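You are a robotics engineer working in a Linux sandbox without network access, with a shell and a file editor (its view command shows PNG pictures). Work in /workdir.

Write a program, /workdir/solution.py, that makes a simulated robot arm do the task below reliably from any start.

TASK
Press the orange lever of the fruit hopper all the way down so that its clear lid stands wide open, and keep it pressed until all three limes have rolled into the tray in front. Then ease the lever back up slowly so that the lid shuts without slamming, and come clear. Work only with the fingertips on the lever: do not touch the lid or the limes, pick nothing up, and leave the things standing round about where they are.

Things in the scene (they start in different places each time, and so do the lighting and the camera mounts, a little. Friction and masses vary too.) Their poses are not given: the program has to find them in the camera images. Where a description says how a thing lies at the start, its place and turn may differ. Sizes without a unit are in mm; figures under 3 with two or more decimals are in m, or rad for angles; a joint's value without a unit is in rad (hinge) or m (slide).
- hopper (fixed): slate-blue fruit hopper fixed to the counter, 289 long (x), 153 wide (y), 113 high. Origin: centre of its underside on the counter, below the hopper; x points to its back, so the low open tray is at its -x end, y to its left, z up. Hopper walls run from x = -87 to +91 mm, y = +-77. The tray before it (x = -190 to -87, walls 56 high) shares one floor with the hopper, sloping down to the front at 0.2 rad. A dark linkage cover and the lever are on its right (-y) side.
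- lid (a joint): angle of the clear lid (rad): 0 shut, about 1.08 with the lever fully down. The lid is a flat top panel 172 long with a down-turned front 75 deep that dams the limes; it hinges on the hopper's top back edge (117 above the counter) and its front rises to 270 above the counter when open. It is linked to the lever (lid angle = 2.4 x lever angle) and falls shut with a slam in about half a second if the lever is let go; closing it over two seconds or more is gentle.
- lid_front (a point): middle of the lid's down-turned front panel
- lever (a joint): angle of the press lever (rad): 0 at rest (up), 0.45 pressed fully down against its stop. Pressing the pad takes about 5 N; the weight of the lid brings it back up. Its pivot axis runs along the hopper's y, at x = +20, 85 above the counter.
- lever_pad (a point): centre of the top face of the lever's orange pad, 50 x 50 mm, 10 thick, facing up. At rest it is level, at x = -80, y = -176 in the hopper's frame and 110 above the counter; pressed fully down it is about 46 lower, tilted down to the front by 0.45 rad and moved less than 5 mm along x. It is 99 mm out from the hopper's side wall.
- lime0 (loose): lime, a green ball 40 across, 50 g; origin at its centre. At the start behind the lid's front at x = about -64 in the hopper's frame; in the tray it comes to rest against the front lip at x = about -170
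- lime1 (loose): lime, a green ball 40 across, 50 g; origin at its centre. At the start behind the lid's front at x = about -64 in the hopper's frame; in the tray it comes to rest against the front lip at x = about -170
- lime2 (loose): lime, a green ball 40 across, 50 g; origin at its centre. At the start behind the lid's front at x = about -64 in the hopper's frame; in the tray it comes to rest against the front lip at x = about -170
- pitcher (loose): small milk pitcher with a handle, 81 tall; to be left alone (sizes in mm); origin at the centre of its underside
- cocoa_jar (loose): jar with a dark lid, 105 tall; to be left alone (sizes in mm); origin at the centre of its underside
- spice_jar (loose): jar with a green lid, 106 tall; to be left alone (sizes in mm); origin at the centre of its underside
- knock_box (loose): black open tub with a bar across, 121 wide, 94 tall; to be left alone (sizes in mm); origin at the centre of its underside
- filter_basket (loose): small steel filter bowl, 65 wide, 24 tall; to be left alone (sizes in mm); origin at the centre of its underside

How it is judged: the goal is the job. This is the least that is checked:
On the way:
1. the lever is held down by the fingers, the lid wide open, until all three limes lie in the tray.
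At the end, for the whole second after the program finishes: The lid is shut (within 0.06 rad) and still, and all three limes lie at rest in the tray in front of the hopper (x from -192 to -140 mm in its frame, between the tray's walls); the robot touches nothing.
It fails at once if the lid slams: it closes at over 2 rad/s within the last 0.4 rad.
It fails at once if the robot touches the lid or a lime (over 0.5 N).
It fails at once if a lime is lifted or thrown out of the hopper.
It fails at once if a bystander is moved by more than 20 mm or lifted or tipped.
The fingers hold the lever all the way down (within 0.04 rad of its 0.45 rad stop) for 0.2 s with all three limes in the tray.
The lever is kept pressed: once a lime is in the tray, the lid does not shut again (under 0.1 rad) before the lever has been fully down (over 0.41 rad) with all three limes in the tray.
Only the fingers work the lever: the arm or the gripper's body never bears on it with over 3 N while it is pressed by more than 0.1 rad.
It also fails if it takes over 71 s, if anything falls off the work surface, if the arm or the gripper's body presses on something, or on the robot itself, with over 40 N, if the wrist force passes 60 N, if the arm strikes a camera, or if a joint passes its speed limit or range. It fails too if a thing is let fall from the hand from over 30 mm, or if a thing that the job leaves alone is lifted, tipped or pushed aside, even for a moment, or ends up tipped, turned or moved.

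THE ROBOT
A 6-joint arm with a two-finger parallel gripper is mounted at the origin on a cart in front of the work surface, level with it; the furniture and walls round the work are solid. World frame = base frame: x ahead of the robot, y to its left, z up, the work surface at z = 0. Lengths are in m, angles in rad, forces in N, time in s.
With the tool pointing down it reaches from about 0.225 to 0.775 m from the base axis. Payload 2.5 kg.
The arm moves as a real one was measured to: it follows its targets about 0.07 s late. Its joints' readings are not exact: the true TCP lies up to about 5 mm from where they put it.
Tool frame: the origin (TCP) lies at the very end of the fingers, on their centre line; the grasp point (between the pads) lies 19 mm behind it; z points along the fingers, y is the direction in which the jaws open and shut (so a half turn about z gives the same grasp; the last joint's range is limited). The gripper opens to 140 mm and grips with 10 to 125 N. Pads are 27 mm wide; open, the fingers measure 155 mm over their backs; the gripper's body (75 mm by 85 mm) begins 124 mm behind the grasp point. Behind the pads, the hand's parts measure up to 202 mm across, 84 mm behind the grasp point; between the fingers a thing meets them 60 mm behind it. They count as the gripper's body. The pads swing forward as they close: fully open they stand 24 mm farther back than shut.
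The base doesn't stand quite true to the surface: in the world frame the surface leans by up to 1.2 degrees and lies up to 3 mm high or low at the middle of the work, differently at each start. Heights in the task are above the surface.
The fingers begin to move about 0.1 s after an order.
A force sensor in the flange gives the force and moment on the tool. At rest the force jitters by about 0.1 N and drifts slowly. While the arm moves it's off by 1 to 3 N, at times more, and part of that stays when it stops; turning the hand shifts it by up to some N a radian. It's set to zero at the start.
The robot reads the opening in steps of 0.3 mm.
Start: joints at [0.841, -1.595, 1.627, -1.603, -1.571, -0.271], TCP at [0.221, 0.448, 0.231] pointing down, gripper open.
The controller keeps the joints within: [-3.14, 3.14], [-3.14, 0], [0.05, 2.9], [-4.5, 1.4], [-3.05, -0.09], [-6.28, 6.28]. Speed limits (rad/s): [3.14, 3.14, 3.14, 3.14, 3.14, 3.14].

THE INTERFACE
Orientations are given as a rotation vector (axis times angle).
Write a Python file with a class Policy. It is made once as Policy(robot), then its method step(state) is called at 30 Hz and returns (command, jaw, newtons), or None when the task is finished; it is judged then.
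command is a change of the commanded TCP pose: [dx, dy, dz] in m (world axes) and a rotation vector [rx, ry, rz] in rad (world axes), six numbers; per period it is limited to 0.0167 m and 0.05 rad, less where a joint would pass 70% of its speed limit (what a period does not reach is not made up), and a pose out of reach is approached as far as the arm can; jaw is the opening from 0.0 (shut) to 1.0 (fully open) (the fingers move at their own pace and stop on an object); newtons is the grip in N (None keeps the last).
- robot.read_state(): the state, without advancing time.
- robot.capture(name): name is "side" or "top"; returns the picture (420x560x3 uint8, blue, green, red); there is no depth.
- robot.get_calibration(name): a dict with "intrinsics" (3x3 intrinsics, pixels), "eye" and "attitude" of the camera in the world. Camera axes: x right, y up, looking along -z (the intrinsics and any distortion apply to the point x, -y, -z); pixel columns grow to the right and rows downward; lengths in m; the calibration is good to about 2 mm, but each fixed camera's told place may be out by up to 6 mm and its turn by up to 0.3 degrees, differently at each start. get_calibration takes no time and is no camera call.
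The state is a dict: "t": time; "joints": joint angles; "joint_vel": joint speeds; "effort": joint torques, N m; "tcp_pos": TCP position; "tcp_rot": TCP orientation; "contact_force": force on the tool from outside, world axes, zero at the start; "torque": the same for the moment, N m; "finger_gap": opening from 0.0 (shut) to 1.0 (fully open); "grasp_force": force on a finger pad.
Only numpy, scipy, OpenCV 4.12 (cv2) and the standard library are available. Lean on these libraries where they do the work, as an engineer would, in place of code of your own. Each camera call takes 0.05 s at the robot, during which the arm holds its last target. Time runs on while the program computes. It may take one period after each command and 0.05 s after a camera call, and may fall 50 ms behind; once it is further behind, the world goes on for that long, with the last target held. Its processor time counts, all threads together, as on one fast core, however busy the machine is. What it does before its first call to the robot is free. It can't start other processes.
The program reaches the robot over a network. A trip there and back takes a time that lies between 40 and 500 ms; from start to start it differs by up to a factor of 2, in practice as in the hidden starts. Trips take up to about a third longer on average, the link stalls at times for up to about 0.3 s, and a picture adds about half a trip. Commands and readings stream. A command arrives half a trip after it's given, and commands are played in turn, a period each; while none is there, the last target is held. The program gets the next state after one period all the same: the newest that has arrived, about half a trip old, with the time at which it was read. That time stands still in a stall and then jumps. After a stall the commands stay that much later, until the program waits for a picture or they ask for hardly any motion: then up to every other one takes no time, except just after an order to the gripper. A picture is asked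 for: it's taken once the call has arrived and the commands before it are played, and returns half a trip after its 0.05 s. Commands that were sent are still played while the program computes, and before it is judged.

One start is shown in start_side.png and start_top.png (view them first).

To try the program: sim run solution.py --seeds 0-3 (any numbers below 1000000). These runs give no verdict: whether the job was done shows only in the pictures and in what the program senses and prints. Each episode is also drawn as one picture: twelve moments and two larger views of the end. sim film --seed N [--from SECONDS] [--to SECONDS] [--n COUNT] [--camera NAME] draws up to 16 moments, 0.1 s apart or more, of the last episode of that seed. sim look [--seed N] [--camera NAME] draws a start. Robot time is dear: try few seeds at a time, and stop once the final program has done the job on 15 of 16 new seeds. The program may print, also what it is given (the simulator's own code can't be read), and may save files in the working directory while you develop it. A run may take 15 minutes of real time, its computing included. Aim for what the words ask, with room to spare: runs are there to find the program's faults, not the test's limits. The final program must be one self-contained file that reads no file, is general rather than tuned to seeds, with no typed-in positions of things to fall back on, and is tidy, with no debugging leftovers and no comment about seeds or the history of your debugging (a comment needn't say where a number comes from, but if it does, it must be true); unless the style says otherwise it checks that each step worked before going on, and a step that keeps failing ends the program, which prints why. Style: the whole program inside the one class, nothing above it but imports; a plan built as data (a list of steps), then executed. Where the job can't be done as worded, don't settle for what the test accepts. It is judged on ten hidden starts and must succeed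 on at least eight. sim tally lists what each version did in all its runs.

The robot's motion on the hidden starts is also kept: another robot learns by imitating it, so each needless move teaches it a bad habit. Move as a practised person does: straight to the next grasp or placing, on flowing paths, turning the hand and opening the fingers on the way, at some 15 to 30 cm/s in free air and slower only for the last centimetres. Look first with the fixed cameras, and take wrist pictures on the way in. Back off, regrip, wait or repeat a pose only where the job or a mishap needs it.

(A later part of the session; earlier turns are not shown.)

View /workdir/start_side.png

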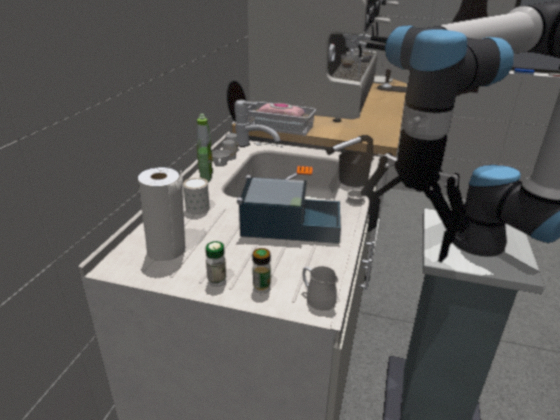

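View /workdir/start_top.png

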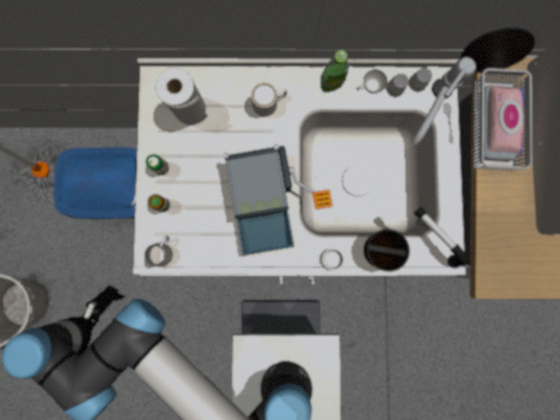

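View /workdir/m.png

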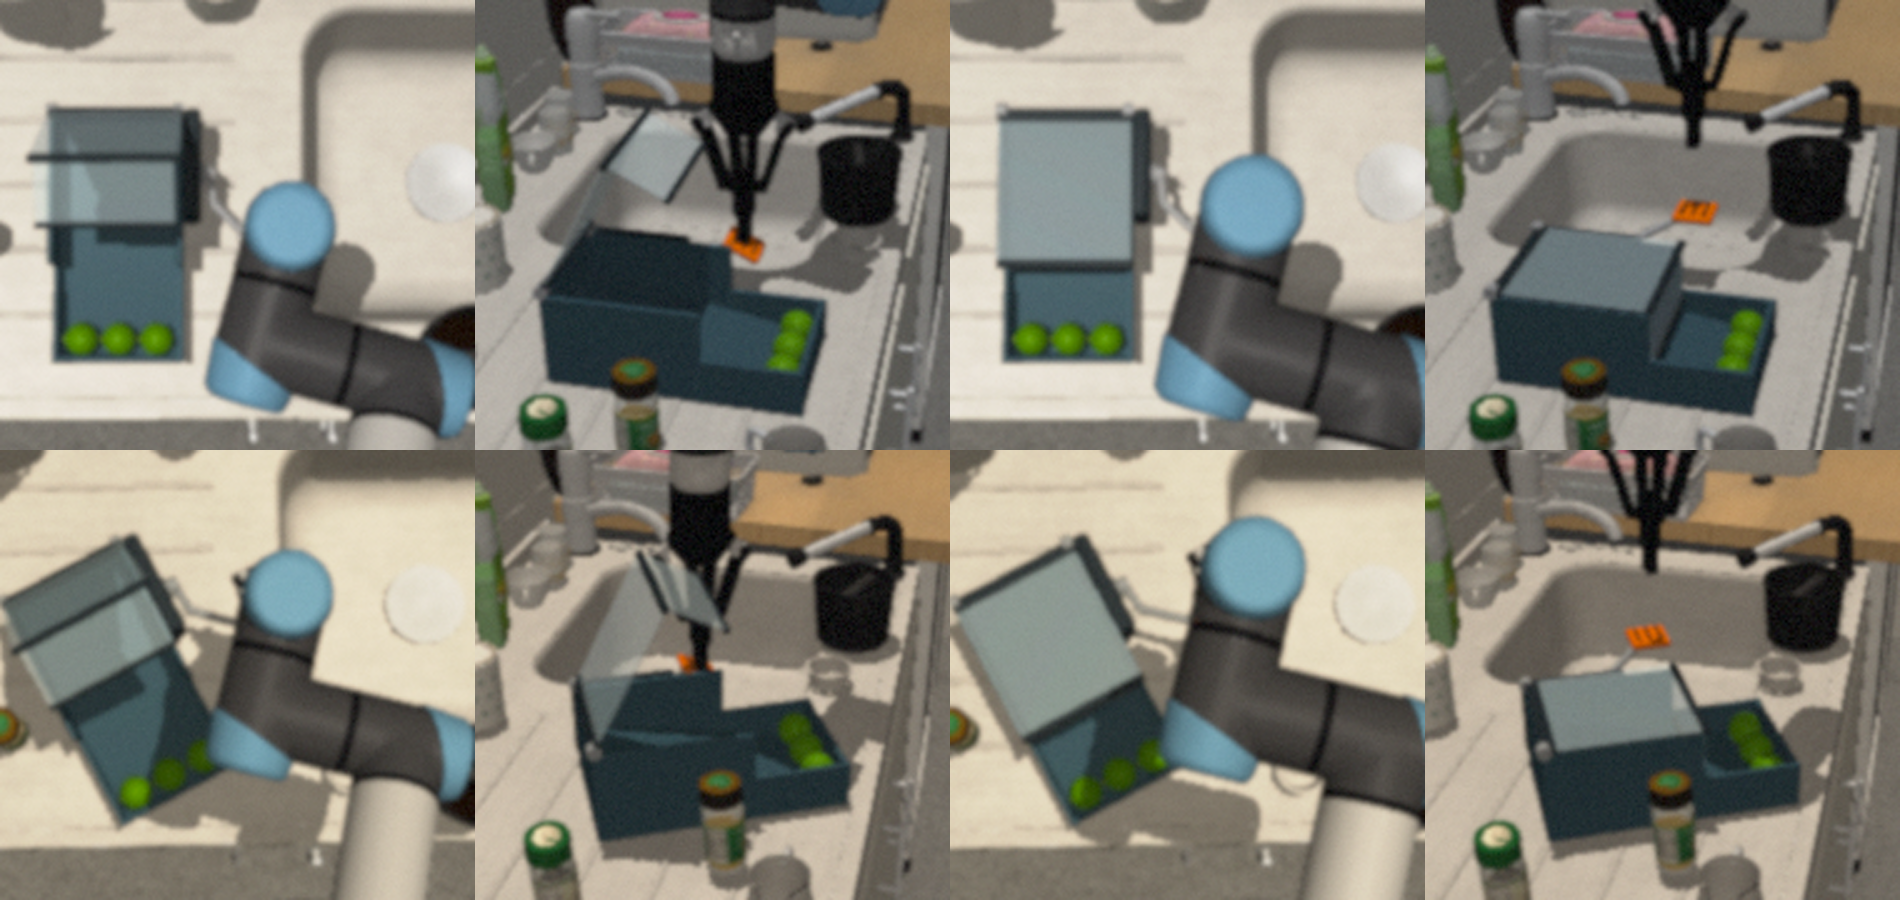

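```bash
cd /workdir; mkdir -p looks; for s in $(seq 100 129); do for c in top side; do p=$(sim look --seed $s --camera $c | awk '{print $2}'); cp $p looks/${c}_$s.png; done; done; python3 - <<'E'
import cv2,numpy as np,glob,pickle
T=[cv2.resize(cv2.imread(f)[110:290,190:380],None,fx=1.6,fy=1.6,interpolation=cv2.INTER_CUBIC) for f in sorted(glob.glob('looks/top*'))]
cv2.imwrite('m.png',np.vstack([np.hstack(T[i:i+6]) for i in range(0,30,6)]))
for f in sorted(glob.glob('looks/*')):
    im=cv2.imread(f);h=cv2.cvtColor(im,cv2.COLOR_BGR2HSV);o=[]
    for S in(90,120,150):
        m=cv2.inRange(h,(4,S,60),(28,255,255))[160:240,245:345]
        m=cv2.morphologyEx(m,cv2.MORPH_CLOSE,np.ones((3,3),np.uint8))
        c=max(cv2.findContours(m,0,1)[0],key=cv2.contourArea);M=cv2.moments(cv2.convexHull(c));o+=[M['m00'],M['m10']/M['m00'],M['m01']/M['m00']]
    print(f,np.round(o,1))
for f in glob.glob('data/p_*'):
    d=pickle.load(open(f,'rb'))
    for n in('top_held','side_held'):
        h=cv2.cvtColor(d[n],cv2.COLOR_BGR2HSV)[220:275,205:330];m=cv2.inRange(h,(28,120,30),(80,255,255))>0
        print(n,np.percentile(h[m],[2,10,50,90,98],axis=0).T)
E
```

View /workdir/m.png

```text
looks/side_100.png [151.5  38.1  29.2 134.5  38.1  29.4 123.5  38.2  29.4]
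looks/side_101.png [148.   29.4  37.5 142.5  29.4  37.6 122.   29.2  38. ]
looks/side_102.png [134.5  64.8  34.4 123.5  64.6  34.5 100.5  64.5  34.5]
looks/side_103.png [136.   25.5  25.4 128.   25.5  25.5 117.5  25.4  25.5]
looks/side_104.png [143.5  43.1  21.4 128.   43.1  21.4 112.5  43.   21.2]
looks/side_105.png [139.5  42.9  31.4 131.   42.8  31.3 103.5  42.6  31.5]
looks/side_106.png [134.   43.   22.3 116.5  43.   22.1 104.   42.9  22.2]
looks/side_107.png [127.   39.1  14.4 115.5  38.9  14.4  94.   38.9  14.5]
looks/side_108.png [122.5  47.3  10.7 107.5  47.5  10.7  92.5  47.1  10.6]
looks/side_109.png [140.5  38.3  20.5 128.5  38.1  20.6 114.5  38.3  20.8]
looks/side_110.png [150.5  25.5  41.5 146.   25.7  41.6 130.   25.5  41.6]
looks/side_111.png [143.   41.6  33.6 117.5  41.5  34.  109.   41.5  33.7]
looks/side_112.png [148.   59.3  27.  134.   59.5  27.  113.5  59.5  27. ]
looks/side_113.png [137.5  51.   22.5 119.5  50.8  23.   97.   51.   22.5]
looks/side_114.png [115.   34.9   7.  101.   34.8   6.9  81.   34.9   7. ]
looks/side_115.png [129.   15.1  33.6 118.5  15.2  33.7 102.5  15.3  33.9]
looks/side_116.png [147.5  32.   15.  118.   32.3  15.  111.   32.   14.9]
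looks/side_117.png [154.5  39.3  31.2 122.5  39.2  31.1 115.5  39.4  31.1]
looks/side_118.png [140.   24.1  31.4 127.   24.1  31.4 110.5  24.1  31.8]
looks/side_119.png [135.   21.5  31.4 124.5  21.4  31.4 116.   21.5  31.4]
looks/side_120.png [118.   53.8   7.9 106.   53.6   7.7  88.   53.8   7.8]
looks/side_121.png [125.5  28.5  27.7 102.5  28.4  27.5  96.5  28.1  27.5]
looks/side_122.png [125.5  46.1   8.7 100.5  46.4   8.5  95.   46.2   8.6]
looks/side_123.png [119.   48.5   4.3 104.   48.5   4.2  89.5  48.6   4.4]
looks/side_124.png [137.5  14.4  19.4 123.5  14.2  19.4 100.5  14.4  19.5]
looks/side_125.png [135.5  48.6  13.3 115.5  48.3  13.1 105.5  48.5  13.2]
looks/side_126.png [140.5  44.   29.4 130.5  44.1  29.4 119.5  43.9  29.5]
looks/side_127.png [138.   39.7  25.1 124.5  39.6  25.2 113.5  39.6  25.1]
looks/side_128.png [138.   39.8  30.6 132.5  39.6  30.6 116.   39.6  30.9]
looks/side_129.png [130.   28.7  23.7 109.5  28.8  23.9  99.   28.5  23.9]
looks/top_100.png [257.5  28.5  32.  233.5  28.6  31.9 203.   28.7  31.9]
looks/top_101.png [275.   37.5  33.3 251.5  37.6  33.4 226.5  37.5  33.4]
looks/top_102.png [283.5  48.9  51.2 266.5  48.7  51.3 236.   48.8  51.2]
looks/top_103.png [302.   48.6  23.3 276.   48.7  23.5 252.   48.8  23.3]
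looks/top_104.png [327.   58.6  24.7 279.5  58.5  24.5 271.5  58.5  24.6]
looks/top_105.png [301.5  60.3  26.4 274.5  60.3  26.4 246.5  60.3  26.5]
looks/top_106.png [314.5  53.5  31.9 291.   53.6  32.1 268.5  53.6  32. ]
looks/top_107.png [269.5  82.   18.  243.   81.8  17.9 227.5  81.9  18.1]
looks/top_108.png [307.5  84.   28.  280.   84.   27.7 253.5  83.9  27.9]
looks/top_109.png [303.   65.5  32.7 278.   65.3  32.8 256.   65.5  32.8]
looks/top_110.png [322.5  15.9  30.7 297.5  16.   30.6 271.5  15.9  30.6]
looks/top_111.png [308.5  45.7  36.1 275.   45.6  36.1 249.5  45.6  36.2]
looks/top_112.png [321.   68.1  56.6 277.   68.3  56.7 259.5  68.1  56.5]
looks/top_113.png [280.5  63.2  32.9 251.   63.1  32.9 230.5  63.2  32.9]
looks/top_114.png [129.   95.1  17.8 118.   95.3  18.  109.5  95.4  17.9]
looks/top_115.png [280.   36.2  18.4 254.   36.3  18.4 232.5  36.3  18.2]
looks/top_116.png [285.   58.2  24.5 253.   58.2  24.6 215.   58.   24.7]
looks/top_117.png [284.   54.   29.1 264.   54.   29.1 231.5  53.9  29. ]
looks/top_118.png [280.   31.6  22.3 253.5  31.5  22.1 234.   31.5  22.3]
looks/top_119.png [276.   34.2  21.5 261.5  34.2  21.5 222.5  34.2  21.5]
looks/top_120.png [240.5  91.8  24.2 229.5  91.9  24.2 204.5  92.1  24.3]
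looks/top_121.png [286.   53.2  20.4 261.5  53.2  20.4 233.   53.2  20.5]
looks/top_122.png [284.5  84.3  22.2 260.   84.3  22.4 226.   84.3  22.2]
looks/top_123.png [170.   94.4  22.5 147.   94.7  22.5 143.   94.7  22.5]
looks/top_124.png [315.   58.3  13.3 288.   58.3  13.3 262.   58.3  13.3]
looks/top_125.png [249.5  91.6  30.4 242.   91.6  30.4 206.   92.   30.4]
looks/top_126.png [308.5  41.3  28.3 280.5  41.3  28.3 255.5  41.3  28.3]
looks/top_127.png [296.5  65.9  22.5 268.5  66.   22.5 242.5  65.9  22.4]
looks/top_128.png [315.5  52.   28.7 289.   51.8  28.6 268.5  52.   28.8]
looks/top_129.png [299.   61.4  20.4 272.   61.5  20.4 244.   61.4  20.6]
top_held [[ 41.   41.   42.   48.   51. ]
 [130.  148.  234.  255.  255. ]
 [ 61.   64.   79.  134.6 148. ]]
side_held [[ 30.    41.    44.    63.    66.  ]
 [123.   129.6  179.   245.   255.  ]
 [ 50.    55.    78.   112.   136.08]]
top_held [[ 41.   41.   42.   48.   52. ]
 [124.  153.6 240.  255.  255. ]
 [ 80.   88.  120.  146.  156. ]]
side_held [[ 30.58  42.    43.    51.1   65.  ]
 [123.   132.   217.   247.   255.  ]
 [ 78.    85.   111.   132.   139.  ]]
```

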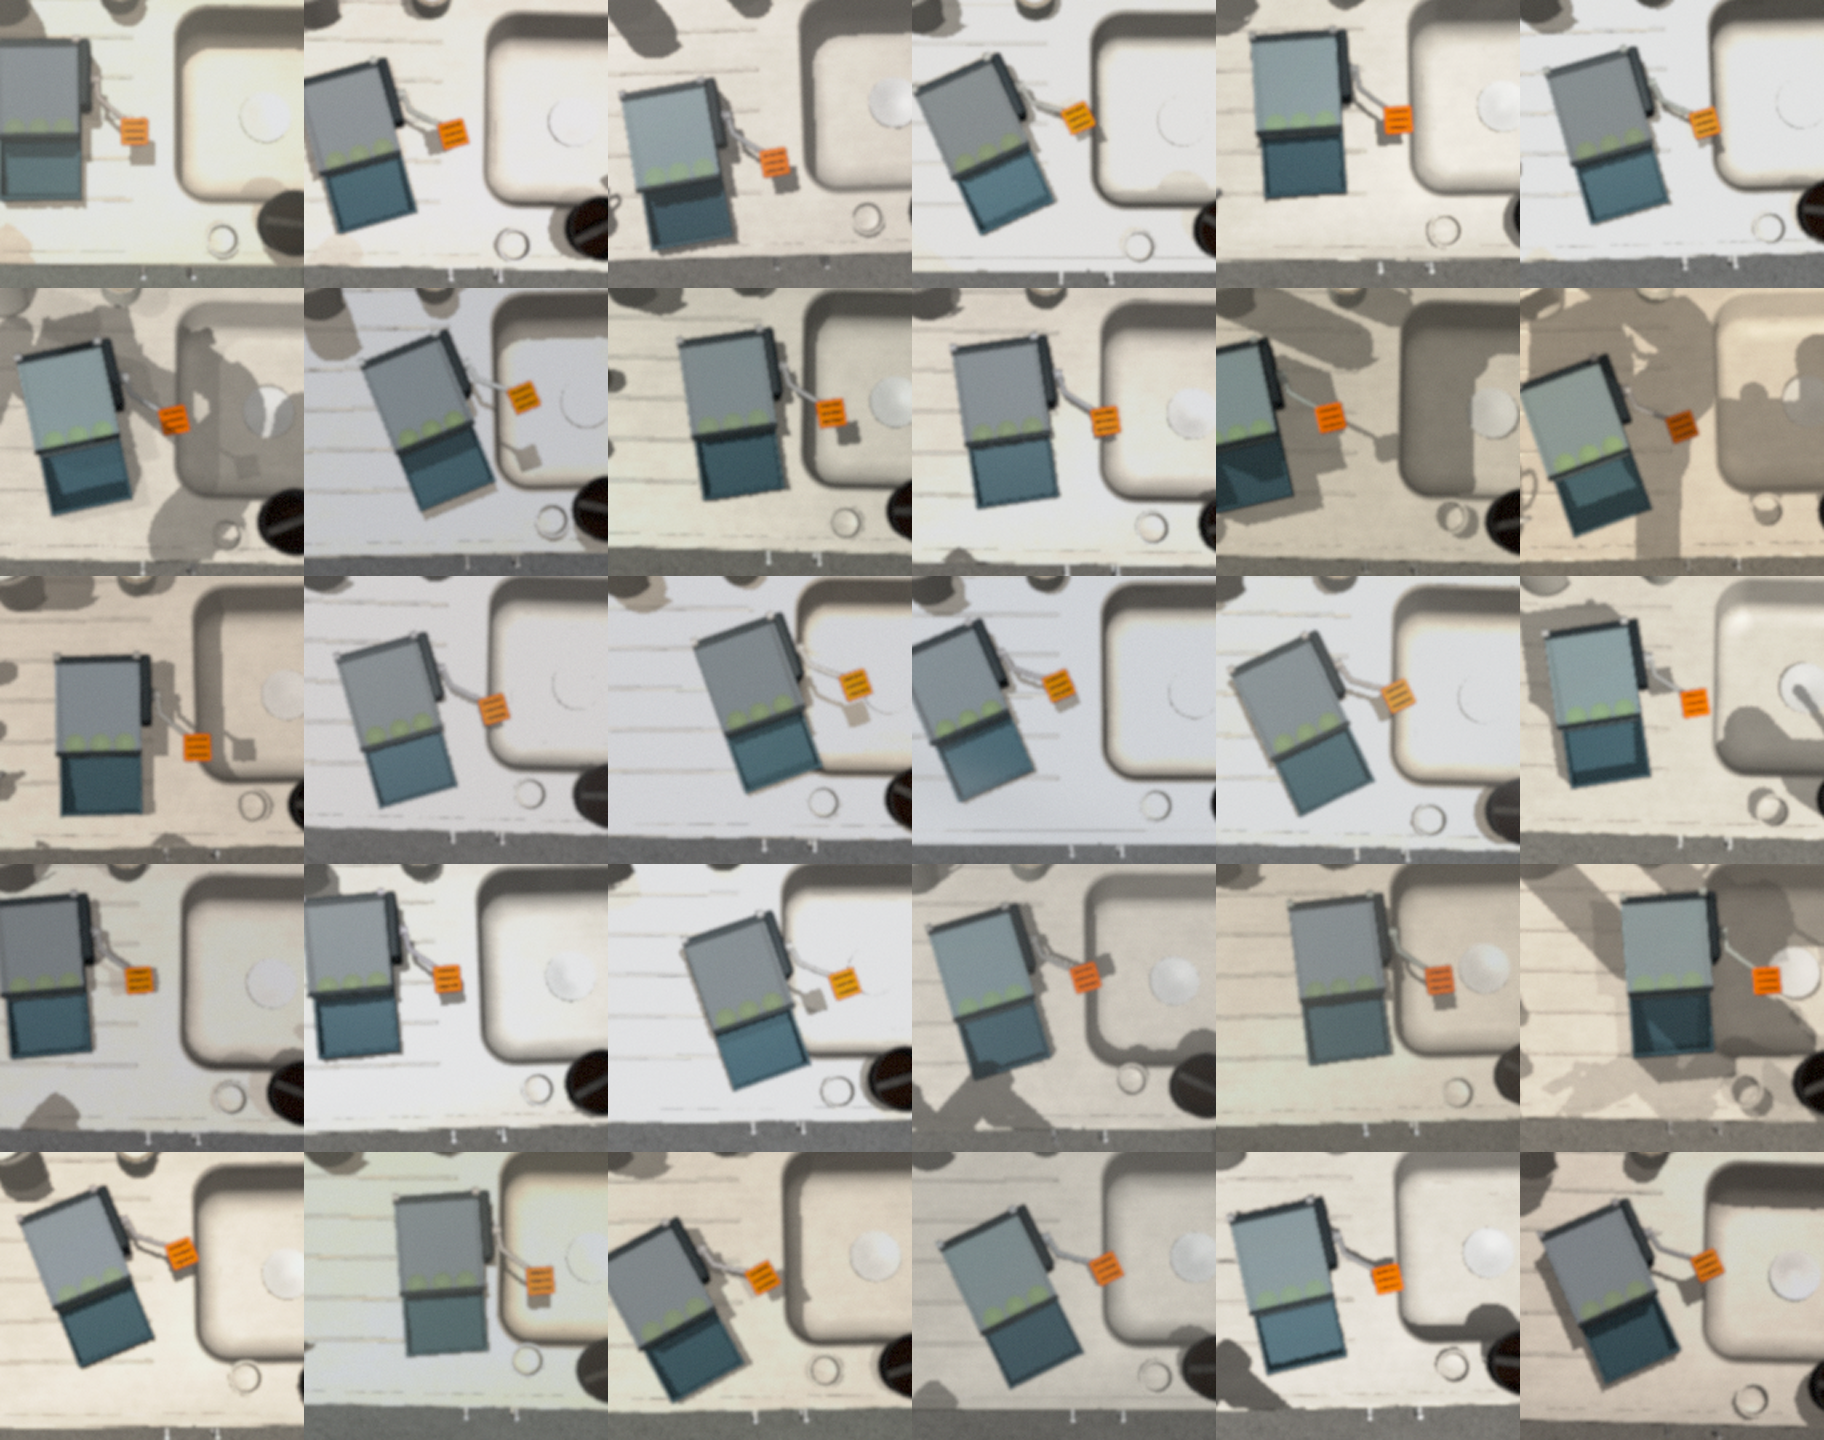

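```bash
cd /workdir; cat > solution.py <<'E'
from collections import deque, namedtuple

import cv2
import numpy as np
from scipy.optimize import least_squares
from scipy.spatial.transform import Rotation


class Policy:
    """Presses the hopper's lever until the limes are out, then eases it up.

    The fixed cameras find the lever's pad and the hopper's heading. The shut
    fingertips follow the pad's arc and feel for the pad and for the stop.
    Every action is a generator that yields one command per period and raises
    Failure if its check does not hold.
    """

    # `recovery` lists the steps that are run before the next of the `tries`.
    Step = namedtuple("Step", "name action tries recovery", defaults=(1, ()))

    class Failure(Exception):
        """A step did not do what it should."""

    DT = 1 / 30
    UP = np.array([0.0, 0.0, 1.0])
    GRIP = 20.0

    # The hopper, in its own frame (m).
    PAD_TOP = np.array([-0.080, -0.176, 0.110])
    PAD_CENTRE = np.array([-0.080, -0.176, 0.105])
    PIVOT_TO_CONTACT = (0.091, 0.025)  # ahead and up, to the fingertips' rear edge
    OUTLINE = (  # top edges seen against the counter: start, end, outward normal
        ((-0.190, -0.077, 0.056), (-0.190, 0.077, 0.056), (-1, 0, 0)),
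        ((-0.190, 0.077, 0.056), (-0.095, 0.077, 0.056), (0, 1, 0)),
        ((-0.190, -0.077, 0.056), (-0.095, -0.077, 0.056), (0, -1, 0)),
        ((-0.080, 0.077, 0.113), (0.091, 0.077, 0.113), (0, 1, 0)),
        ((0.095, -0.077, 0.113), (0.095, 0.077, 0.113), (1, 0, 0)),
    )
    TRAY_X = np.arange(-0.185, -0.145, 0.002)  # where a lime's centre may rest
    TRAY_Y = np.arange(-0.064, 0.065, 0.002)
    LIME_HEIGHT = 0.030
    LIME_DIAMETER = 0.040
    LIMES = 3

    # Vision (HSV ranges, pixels).
    ORANGE = ((4, 110, 50), (28, 255, 255))
    GREEN = ((31, 90, 25), (57, 255, 255))
    PAD_AREA = (50, 500)
    MIN_CONTRAST = 0.17
    PAD_MATCH = 14.0
    PAD_RETURN = 1.0

    # Motion (m, m/s, m/s^2, 1/s).
    FREE_SPEED = 0.28
    FREE_ACCEL = 0.55
    PRESS_SPEED = 0.035
    EASE_SPEED = 0.016
    HOVER = 0.018  # the slow descent begins this far above the pad
    SEARCH = 0.022  # and goes this far below it in search of a touch
    FREE_TRAVEL = 0.036  # wherever the pad is touched, the stop is no nearer
    MAX_TRAVEL = 0.062
    LEAD = 0.003  # near the stop, the command leads the reported pose by no more
    CLOSING_RATE = 4.0
    CLEARANCE = 0.080

    # Forces (N) and times (s).
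    TOUCH_FORCE = 3.0
    STOP_FORCE = 9.0
    BUMP_FORCE = 20.0
    DWELL = 0.2
    PATIENCE = 8.0

    def __init__(self, robot):
        self.robot = robot
        self.state = None
        self.target = None  # commanded TCP position
        self.jaw_heading = None  # commanded direction of the jaws, about z
        self.lookout = None  # start position, where the arm hides nothing
        self.pad = None  # centre of the pad's top face at rest
        self.yaw = None
        self.views = {}  # camera: (calibration, the pad's pixel at rest)
        self.touch_z = None  # TCP height at which the fingers meet the pad
        self.idle_force = deque(maxlen=12)  # vertical readings in free air
        self.on_lever = False

        locate = self.Step("find the lever", self._locate, 3)
        reach = self.Step("reach over the pad", self._reach)
        ease = self.Step("ease the lever up", self._ease)
        clear = self.Step("come clear", self._clear)
        withdraw = self.Step("withdraw for another look", self._withdraw)
        plan = [
            locate,
            reach,
            self.Step("press the lever to its stop", self._press, 2,
                      (ease, clear, withdraw, locate, reach)),
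            self.Step("hold until the limes are in the tray", self._hold),
            ease,
            clear,
            self.Step("see that the lid is shut", self._inspect, 3),
        ]
        self.commands = self._run(plan, let_go=[ease, clear])

    def step(self, state):
        self.state = state
        if self.target is None:
            self.target = np.array(state["tcp_pos"])
            self.lookout = self.target.copy()
            jaws = Rotation.from_rotvec(state["tcp_rot"]).apply([0, 1, 0])
            self.jaw_heading = np.arctan2(jaws[1], jaws[0])
        return next(self.commands, None)

    # ---------------------------------------------------------- execution

    def _run(self, plan, let_go):
        """Executes the plan; if it fails, the lever is still let up gently."""
        try:
            yield from self._execute(plan)
            print("Done: three limes are in the tray and the lid is shut.")
        except self.Failure as failure:
            print(f"Giving up: {failure}")
            if self.on_lever:
                try:
                    yield from self._execute(let_go)
                except self.Failure as second:
                    print(f"Also: {second}")

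    def _execute(self, steps):
        for step in steps:
            for attempt in range(1, step.tries + 1):
                try:
                    yield from step.action()
                    break
                except self.Failure as failure:
                    reason = f"could not {step.name}: {failure}"
                    if attempt == step.tries:
                        raise self.Failure(reason) from failure
                    print(f"Trying again, {reason}")
                    yield from self._execute(step.recovery)

    # ------------------------------------------------------------ actions

    def _locate(self):
        """Finds the pad from above, then refines its place with the side view."""
        image, top = self._look("top")
        found = []
        for pixel in self._orange_blobs(image):
            centre = self._on_plane(top, pixel, self.PAD_CENTRE[2])
            found.append((*self._fit_heading(image, top, centre), pixel, centre))
        if not found:
            raise self.Failure("nothing orange in the top view")
        contrast, yaw, top_pixel, centre = max(found, key=lambda item: item[0])
        if contrast < self.MIN_CONTRAST:
            raise self.Failure("no orange pad beside a hopper in the top view")

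        image, side = self._look("side")
        side_pixel = self._pad_near(image, self._project(side, centre), self.PAD_MATCH)
        if side_pixel is None:
            raise self.Failure("the side view does not confirm the pad")
        self.views = {"top": (top, top_pixel), "side": (side, side_pixel)}

        def residuals(point):
            errors = [(self._project(camera, point) - pixel) / 1.5
                      for camera, pixel in self.views.values()]
            return np.append(errors, (point[2] - self.PAD_CENTRE[2]) / 0.0025)

        centre = least_squares(residuals, centre, x_scale=0.01).x
        self.pad = centre + self.PAD_TOP - self.PAD_CENTRE
        self.yaw = yaw
        yield from ()

    def _reach(self):
        """Curves down onto the pad, turning the hand's slim side to the lid."""
        corner = np.append(self.pad[:2], self.target[2])
        turn = (self.yaw - self.jaw_heading + np.pi / 2) % np.pi - np.pi / 2
        yield from self._travel(corner, self.pad + self.HOVER * self.UP, turn,
                                end_speed=self.PRESS_SPEED)
        if self.state["finger_gap"] > 0.05:
            raise self.Failure("the fingers did not shut")

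    def _press(self):
        """Pushes down the lever's arc until the force shows the stop.

        The readings come late, so the last millimetres are paced by the
        reported pose: that bounds the force on the stop at any delay.
        """
        self.on_lever = True
        self.touch_z = self.pad[2]
        touched = False
        free_z = self.target[2]
        deadline = self.state["t"] + self.PATIENCE
        while self.state["t"] < deadline:
            z, load = self.state["tcp_pos"][2], self._load()
            if not touched:
                if load > self.TOUCH_FORCE and z < self.pad[2] + self.HOVER:
                    touched, self.touch_z = True, free_z
                elif z < self.pad[2] - self.SEARCH + self.LEAD:
                    raise self.Failure("the fingers did not meet the pad")
                else:
                    free_z = z
                    self.idle_force.append(self.state["contact_force"][2])
            depth = self.touch_z - z
            if touched and depth > self.FREE_TRAVEL - self.LEAD:
                if load > self.STOP_FORCE:
                    return
                if depth > self.MAX_TRAVEL:
                    raise self.Failure("no stop within the lever's travel")
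            elif load > self.BUMP_FORCE:
                raise self.Failure("the lever is blocked short of its stop")

            allowed = max(self.FREE_TRAVEL, depth + self.LEAD) if touched else self.SEARCH
            room = self.target[2] - (self.touch_z - allowed)
            speed = np.clip(self.CLOSING_RATE * room, 0.0, self.PRESS_SPEED)
            yield self._along_arc(-speed)
        raise self.Failure("the press took too long")

    def _hold(self):
        """Keeps the lever on its stop until every lime is seen in the tray."""
        deadline = self.state["t"] + self.PATIENCE
        while (count := self._count_limes()) < self.LIMES:
            if self.state["t"] > deadline:
                raise self.Failure(f"only {count} of {self.LIMES} limes are seen there")
            yield from self._wait(self.DWELL)
        yield from self._wait(self.DWELL)
        if self._load() < self.STOP_FORCE:
            raise self.Failure("the lever has left its stop")

    def _ease(self):
        """Rises slowly along the arc until the lever no longer follows."""
        speed = 0.0
        while self.target[2] < self.pad[2] + self.HOVER + self.LEAD:
            risen = self.state["tcp_pos"][2] > self.touch_z - self.LEAD
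            if risen and self._load() < self.TOUCH_FORCE / 2:
                return
            speed = min(speed + self.EASE_SPEED / 6, self.EASE_SPEED)
            yield self._along_arc(speed)
        if self._load() > self.BUMP_FORCE:
            raise self.Failure("something still bears on the fingers")

    def _clear(self):
        """Lifts the fingers straight off the pad."""
        self.on_lever = False
        goal = np.append(self.target[:2], self.pad[2] + self.CLEARANCE)
        yield from self._travel((self.target + goal) / 2, goal, start_speed=self.EASE_SPEED)

    def _withdraw(self):
        """Takes the arm out of the top camera's view of the lever."""
        yield from self._travel(np.append(self.target[:2], self.lookout[2]), self.lookout)

    def _inspect(self):
        """The lid is linked to the lever: it is shut if the pad is back at rest."""
        image, _ = self._look("side")
        if self._pad_near(image, self.views["side"][1], self.PAD_RETURN) is None:
            yield from self._wait(self.DWELL)
            raise self.Failure("the pad is not back where it rested")

    # ------------------------------------------------------------- motion

    def _command(self, position, turn=0.0):
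        """One period's command towards `position`, with the fingers shut."""
        move = position - self.target
        self.target = np.array(position)
        self.jaw_heading += turn
        return np.concatenate([move, turn * self.UP]), 0.0, self.GRIP

    def _wait(self, seconds):
        for _ in range(round(seconds / self.DT)):
            yield self._command(self.target)

    def _travel(self, corner, goal, turn=0.0, start_speed=0.0, end_speed=0.0):
        """Follows a Bezier curve through free air, watching for bumps."""
        u = np.linspace(0, 1, 300)[:, None]
        path = (1 - u) ** 2 * self.target + 2 * u * (1 - u) * corner + u ** 2 * goal
        along = np.append(0, np.cumsum(np.linalg.norm(np.diff(path, axis=0), axis=1)))
        speed = np.sqrt(np.minimum(start_speed ** 2 + 2 * self.FREE_ACCEL * along,
                                   end_speed ** 2 + 2 * self.FREE_ACCEL * (along[-1] - along)))
        speed = np.minimum(speed, self.FREE_SPEED)
        times = np.append(0, np.cumsum(2 * np.diff(along) / (speed[1:] + speed[:-1])))
        ticks = np.linspace(0, times[-1], int(np.ceil(times[-1] / self.DT)) + 1)
        points = np.column_stack([np.interp(ticks, times, axis) for axis in path.T])
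        share = np.minimum(ticks / (0.85 * times[-1]), 1)
        turns = np.diff(turn * share ** 2 * (3 - 2 * share))
        for point, part in zip(points[1:], turns):
            if np.linalg.norm(self.state["contact_force"]) > self.BUMP_FORCE:
                raise self.Failure("the hand bumped into something")
            self.idle_force.append(self.state["contact_force"][2])
            yield self._command(point, part)
        if np.linalg.norm(path - self.state["tcp_pos"], axis=1).min() > 0.02:
            raise self.Failure("the arm did not follow its path")

    def _along_arc(self, vertical_speed):
        """Moves up or down with the touched point of the pad, so nothing rubs."""
        ahead, up = self.PIVOT_TO_CONTACT
        z = self.target[2] + vertical_speed * self.DT
        height = up - np.clip(self.touch_z - z, 0.0, self.MAX_TRAVEL)
        swing = np.sqrt(ahead ** 2 + up ** 2 - height ** 2) - ahead
        xy = self.pad[:2] - swing * np.array([np.cos(self.yaw), np.sin(self.yaw)])
        shift = np.clip(xy - self.target[:2], -0.0005, 0.0005)
        return self._command(np.append(self.target[:2] + shift, z))

    def _load(self):
        """Upward force on the fingers, less the sensor's offset in free air."""
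        return self.state["contact_force"][2] - np.median(self.idle_force)

    # ------------------------------------------------------------- vision

    def _look(self, name):
        return self.robot.capture(name), self.robot.get_calibration(name)

    @staticmethod
    def _project(camera, points):
        to_camera = Rotation.from_rotvec(camera["attitude"]).as_matrix()
        local = (points - np.asarray(camera["eye"])) @ to_camera * [1, -1, -1]
        pixels = local @ np.transpose(camera["intrinsics"])
        return pixels[..., :2] / pixels[..., 2:]

    @staticmethod
    def _on_plane(camera, pixel, height):
        ray = np.linalg.solve(camera["intrinsics"], [*pixel, 1]) * [1, -1, -1]
        ray = Rotation.from_rotvec(camera["attitude"]).apply(ray)
        return camera["eye"] + ray * (height - camera["eye"][2]) / ray[2]

    @staticmethod
    def _sample(image, pixels):
        return cv2.remap(image.astype(np.float32), pixels.astype(np.float32), None,
                         cv2.INTER_LINEAR, borderMode=cv2.BORDER_REPLICATE)

    @staticmethod
    def _mask(image, colour):
        return cv2.inRange(cv2.cvtColor(image, cv2.COLOR_BGR2HSV), *colour)

    def _orange_blobs(self, image):
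        """Centres of the orange patches that are about as large as the pad."""
        mask = cv2.morphologyEx(self._mask(image, self.ORANGE), cv2.MORPH_CLOSE, np.ones((3, 3)))
        contours, _ = cv2.findContours(mask, cv2.RETR_EXTERNAL, cv2.CHAIN_APPROX_SIMPLE)
        moments = [cv2.moments(cv2.convexHull(contour)) for contour in contours]
        return [np.array([m["m10"], m["m01"]]) / m["m00"] for m in moments
                if self.PAD_AREA[0] < m["m00"] < self.PAD_AREA[1]]

    def _pad_near(self, image, expected, tolerance):
        """The orange patch nearest to a pixel, or None if none is near enough."""
        def distance(pixel):
            return np.linalg.norm(pixel - expected)

        near = [pixel for pixel in self._orange_blobs(image) if distance(pixel) < tolerance]
        return min(near, key=distance, default=None)

    def _fit_heading(self, image, camera, pad_centre):
        """Swings the hopper's outline about the pad: (best contrast, its yaw)."""
        edge = np.concatenate([np.linspace(a, b, 12)[1:-1] for a, b, _ in self.OUTLINE])
        margin = 0.007 * np.repeat([normal for _, _, normal in self.OUTLINE], 10, axis=0)
        yaws = np.radians(np.arange(-180.0, 180.0))
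        turns = Rotation.from_euler("z", yaws[:, None]).as_matrix().transpose(0, 2, 1)
        inside, outside = (
            self._sample(image[..., 2],
                         self._project(camera, (points - self.PAD_CENTRE) @ turns + pad_centre))
            for points in (edge - margin, edge + margin))
        contrast = np.mean((outside - inside) / (outside + inside + 1), axis=1)
        return contrast.max(), yaws[contrast.argmax()]

    def _count_limes(self):
        """Counts limes at the tray's front; the side view sees those under the wrist."""
        grid = np.stack(np.meshgrid(self.TRAY_X, self.TRAY_Y, self.LIME_HEIGHT), -1)[:, :, 0]
        turn = Rotation.from_euler("z", self.yaw).as_matrix()
        occupied = np.zeros(len(self.TRAY_Y), bool)
        for name, (camera, pad_pixel) in self.views.items():
            # Placing the tray by this camera's own view of the pad cancels its mount's error.
            anchor = self._on_plane(camera, pad_pixel, self.PAD_CENTRE[2])
            places = (grid - self.PAD_CENTRE) @ turn.T + anchor
            green = cv2.medianBlur(self._mask(self.robot.capture(name), self.GREEN), 3)
            inset = self._sample(cv2.distanceTransform(green, cv2.DIST_L2, 5),
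                                 self._project(camera, places))
            pixel_size = np.linalg.norm(places - camera["eye"], axis=-1) / camera["intrinsics"][0][0]
            occupied |= np.any(inset * pixel_size > 0.4 * self.LIME_DIAMETER, axis=1)
            count, last = 0, -np.inf
            for y in self.TRAY_Y[occupied]:
                if y - last >= self.LIME_DIAMETER:
                    count, last = count + 1, y
            if count >= self.LIMES:
                break
        return count
E
cat > off.py <<'E'
import pickle,glob,cv2,numpy as np,time
from solution import Policy
class Rb:
    def __init__(s,d): s.d=d; s.suf=''
    def capture(s,n): return s.d[n+s.suf]
    def get_calibration(s,n): return s.d[n+'_cal']
if __name__=='__main__':
  for f in sorted(glob.glob('data/[gp]_*.pkl')):
    d=pickle.load(open(f,'rb')); r=Rb(d); p=Policy(r); t=time.process_time(); list(p._locate()); print(f,p.pad.round(4),np.degrees(p.yaw).round(),round(time.process_time()-t,3),p._count_limes())
    if 'top_held' in d:
        for r.suf in('_held','_end'): print(p._count_limes())
        print(p._pad_near(d['side_end'],p.views['side'][1],5)-p.views['side'][1])
  cal=d['top_cal']
  for f in sorted(glob.glob('looks/top*')):
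    im=cv2.imread(f)
    o=sorted([(p._fit_heading(im,cal,p._on_plane(cal,b,.105))) for b in p._orange_blobs(im)],reverse=True)
    print(f,[(round(float(a),2),round(np.degrees(b))) for a,b in o])
E
python3 off.py
```

```text
data/g_3865373.pkl [ 0.5508 -0.0429  0.1104] 18.0 0.034 0
data/g_3903299.pkl [ 0.5962 -0.0113  0.1097] 10.0 0.027 0
data/g_3944427.pkl [ 0.5307 -0.0186  0.1083] 4.0 0.034 0
data/g_4014380.pkl [ 0.547  -0.008   0.1101] 8.0 0.031 0
data/g_4138997.pkl [0.5142 0.0021 0.1086] 2.0 0.03 0
data/g_4179300.pkl [ 0.5564 -0.1019  0.11  ] 12.0 0.027 0
data/g_4317826.pkl [0.5898 0.0052 0.1099] 4.0 0.028 0
data/g_4363527.pkl [ 0.5716 -0.0127  0.1108] 28.0 0.031 0
data/p_4138997.pkl [0.5142 0.0021 0.1086] 2.0 0.031 0
3
3
[0.04269885 0.03814284]
data/p_4363527.pkl [ 0.5716 -0.0127  0.1108] 28.0 0.034 0
3
3
[0.16282176 0.08356808]
looks/top_100.png [(0.25, 3), (0.09, -83), (0.08, 163), (0.07, -8), (0.06, 156)]
looks/top_101.png [(0.44, 17), (0.14, 164), (0.11, 1), (0.1, -93), (0.09, -12)]
looks/top_102.png [(0.29, 12), (0.12, 170), (0.1, -2), (0.09, -84), (0.05, 8), (0.04, -111), (0.04, -111)]
looks/top_103.png [(0.4, 26), (0.14, 169), (0.11, -91), (0.1, -153)]
looks/top_104.png [(0.44, 5), (0.11, 178), (0.07, -22), (0.06, -91)]
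looks/top_105.png [(0.39, 18), (0.14, 170), (0.12, -156), (0.09, -90)]
looks/top_106.png [(0.42, 14), (0.16, 167), (0.11, -3), (0.04, -88)]
looks/top_107.png [(0.38, 24), (0.13, -178), (0.11, 9), (0.09, -89)]
looks/top_108.png [(0.44, 10), (0.16, 168), (0.08, -1), (0.08, -91)]
looks/top_109.png [(0.43, 10), (0.15, 167), (0.1, 23), (0.07, -90)]
looks/top_110.png [(0.38, 15), (0.14, 161), (0.14, -164), (0.1, 85), (0.07, -91)]
looks/top_111.png [(0.47, 21), (0.13, 170), (0.1, 86), (0.08, -3), (0.04, 107)]
looks/top_112.png [(0.43, 2), (0.17, 169), (0.11, 87), (0.1, -174), (0.07, -89)]
looks/top_113.png [(0.3, 17), (0.12, 0), (0.1, 163), (0.07, -23), (0.06, 5)]
looks/top_114.png [(0.39, 20), (0.15, 168), (0.08, -93), (0.07, 40)]
looks/top_115.png [(0.32, 25), (0.16, -152), (0.14, 169)]
looks/top_116.png [(0.37, 26), (0.13, 167), (0.09, 5)]
looks/top_117.png [(0.37, 10), (0.13, -154), (0.11, 179), (0.05, 79)]
looks/top_118.png [(0.4, 8), (0.32, -179), (0.16, 168), (0.1, 84)]
looks/top_119.png [(0.36, 8), (0.17, 171), (0.15, 15), (0.15, -1), (0.13, 170), (0.12, -82), (0.09, -89), (0.07, -44), (0.03, -106)]
looks/top_120.png [(0.42, 20), (0.13, 164), (0.1, -6), (0.08, -94)]
looks/top_121.png [(0.31, 19), (0.11, 164), (0.09, -83), (0.08, 9), (0.07, -76)]
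looks/top_122.png [(0.34, 8), (0.11, 170), (0.11, 88), (0.1, -1)]
looks/top_123.png [(0.36, 6), (0.14, 165), (0.1, -1), (0.1, 86), (0.06, -94)]
looks/top_124.png [(0.4, 24), (0.12, -180), (0.12, 87), (0.09, -89), (0.07, 48)]
looks/top_125.png [(0.33, 5), (0.11, 179), (0.07, -2)]
looks/top_126.png [(0.45, 30), (0.12, 164), (0.09, -100), (0.07, -4), (0.07, -95)]
looks/top_127.png [(0.42, 27), (0.11, 168), (0.11, -94), (0.09, 39), (0.06, -51), (0.06, 52), (0.04, -114)]
looks/top_128.png [(0.48, 14), (0.14, 169), (0.09, 42), (0.06, -91)]
looks/top_129.png [(0.34, 25), (0.14, 85), (0.12, -1), (0.1, 162), (0.07, -96)]
```

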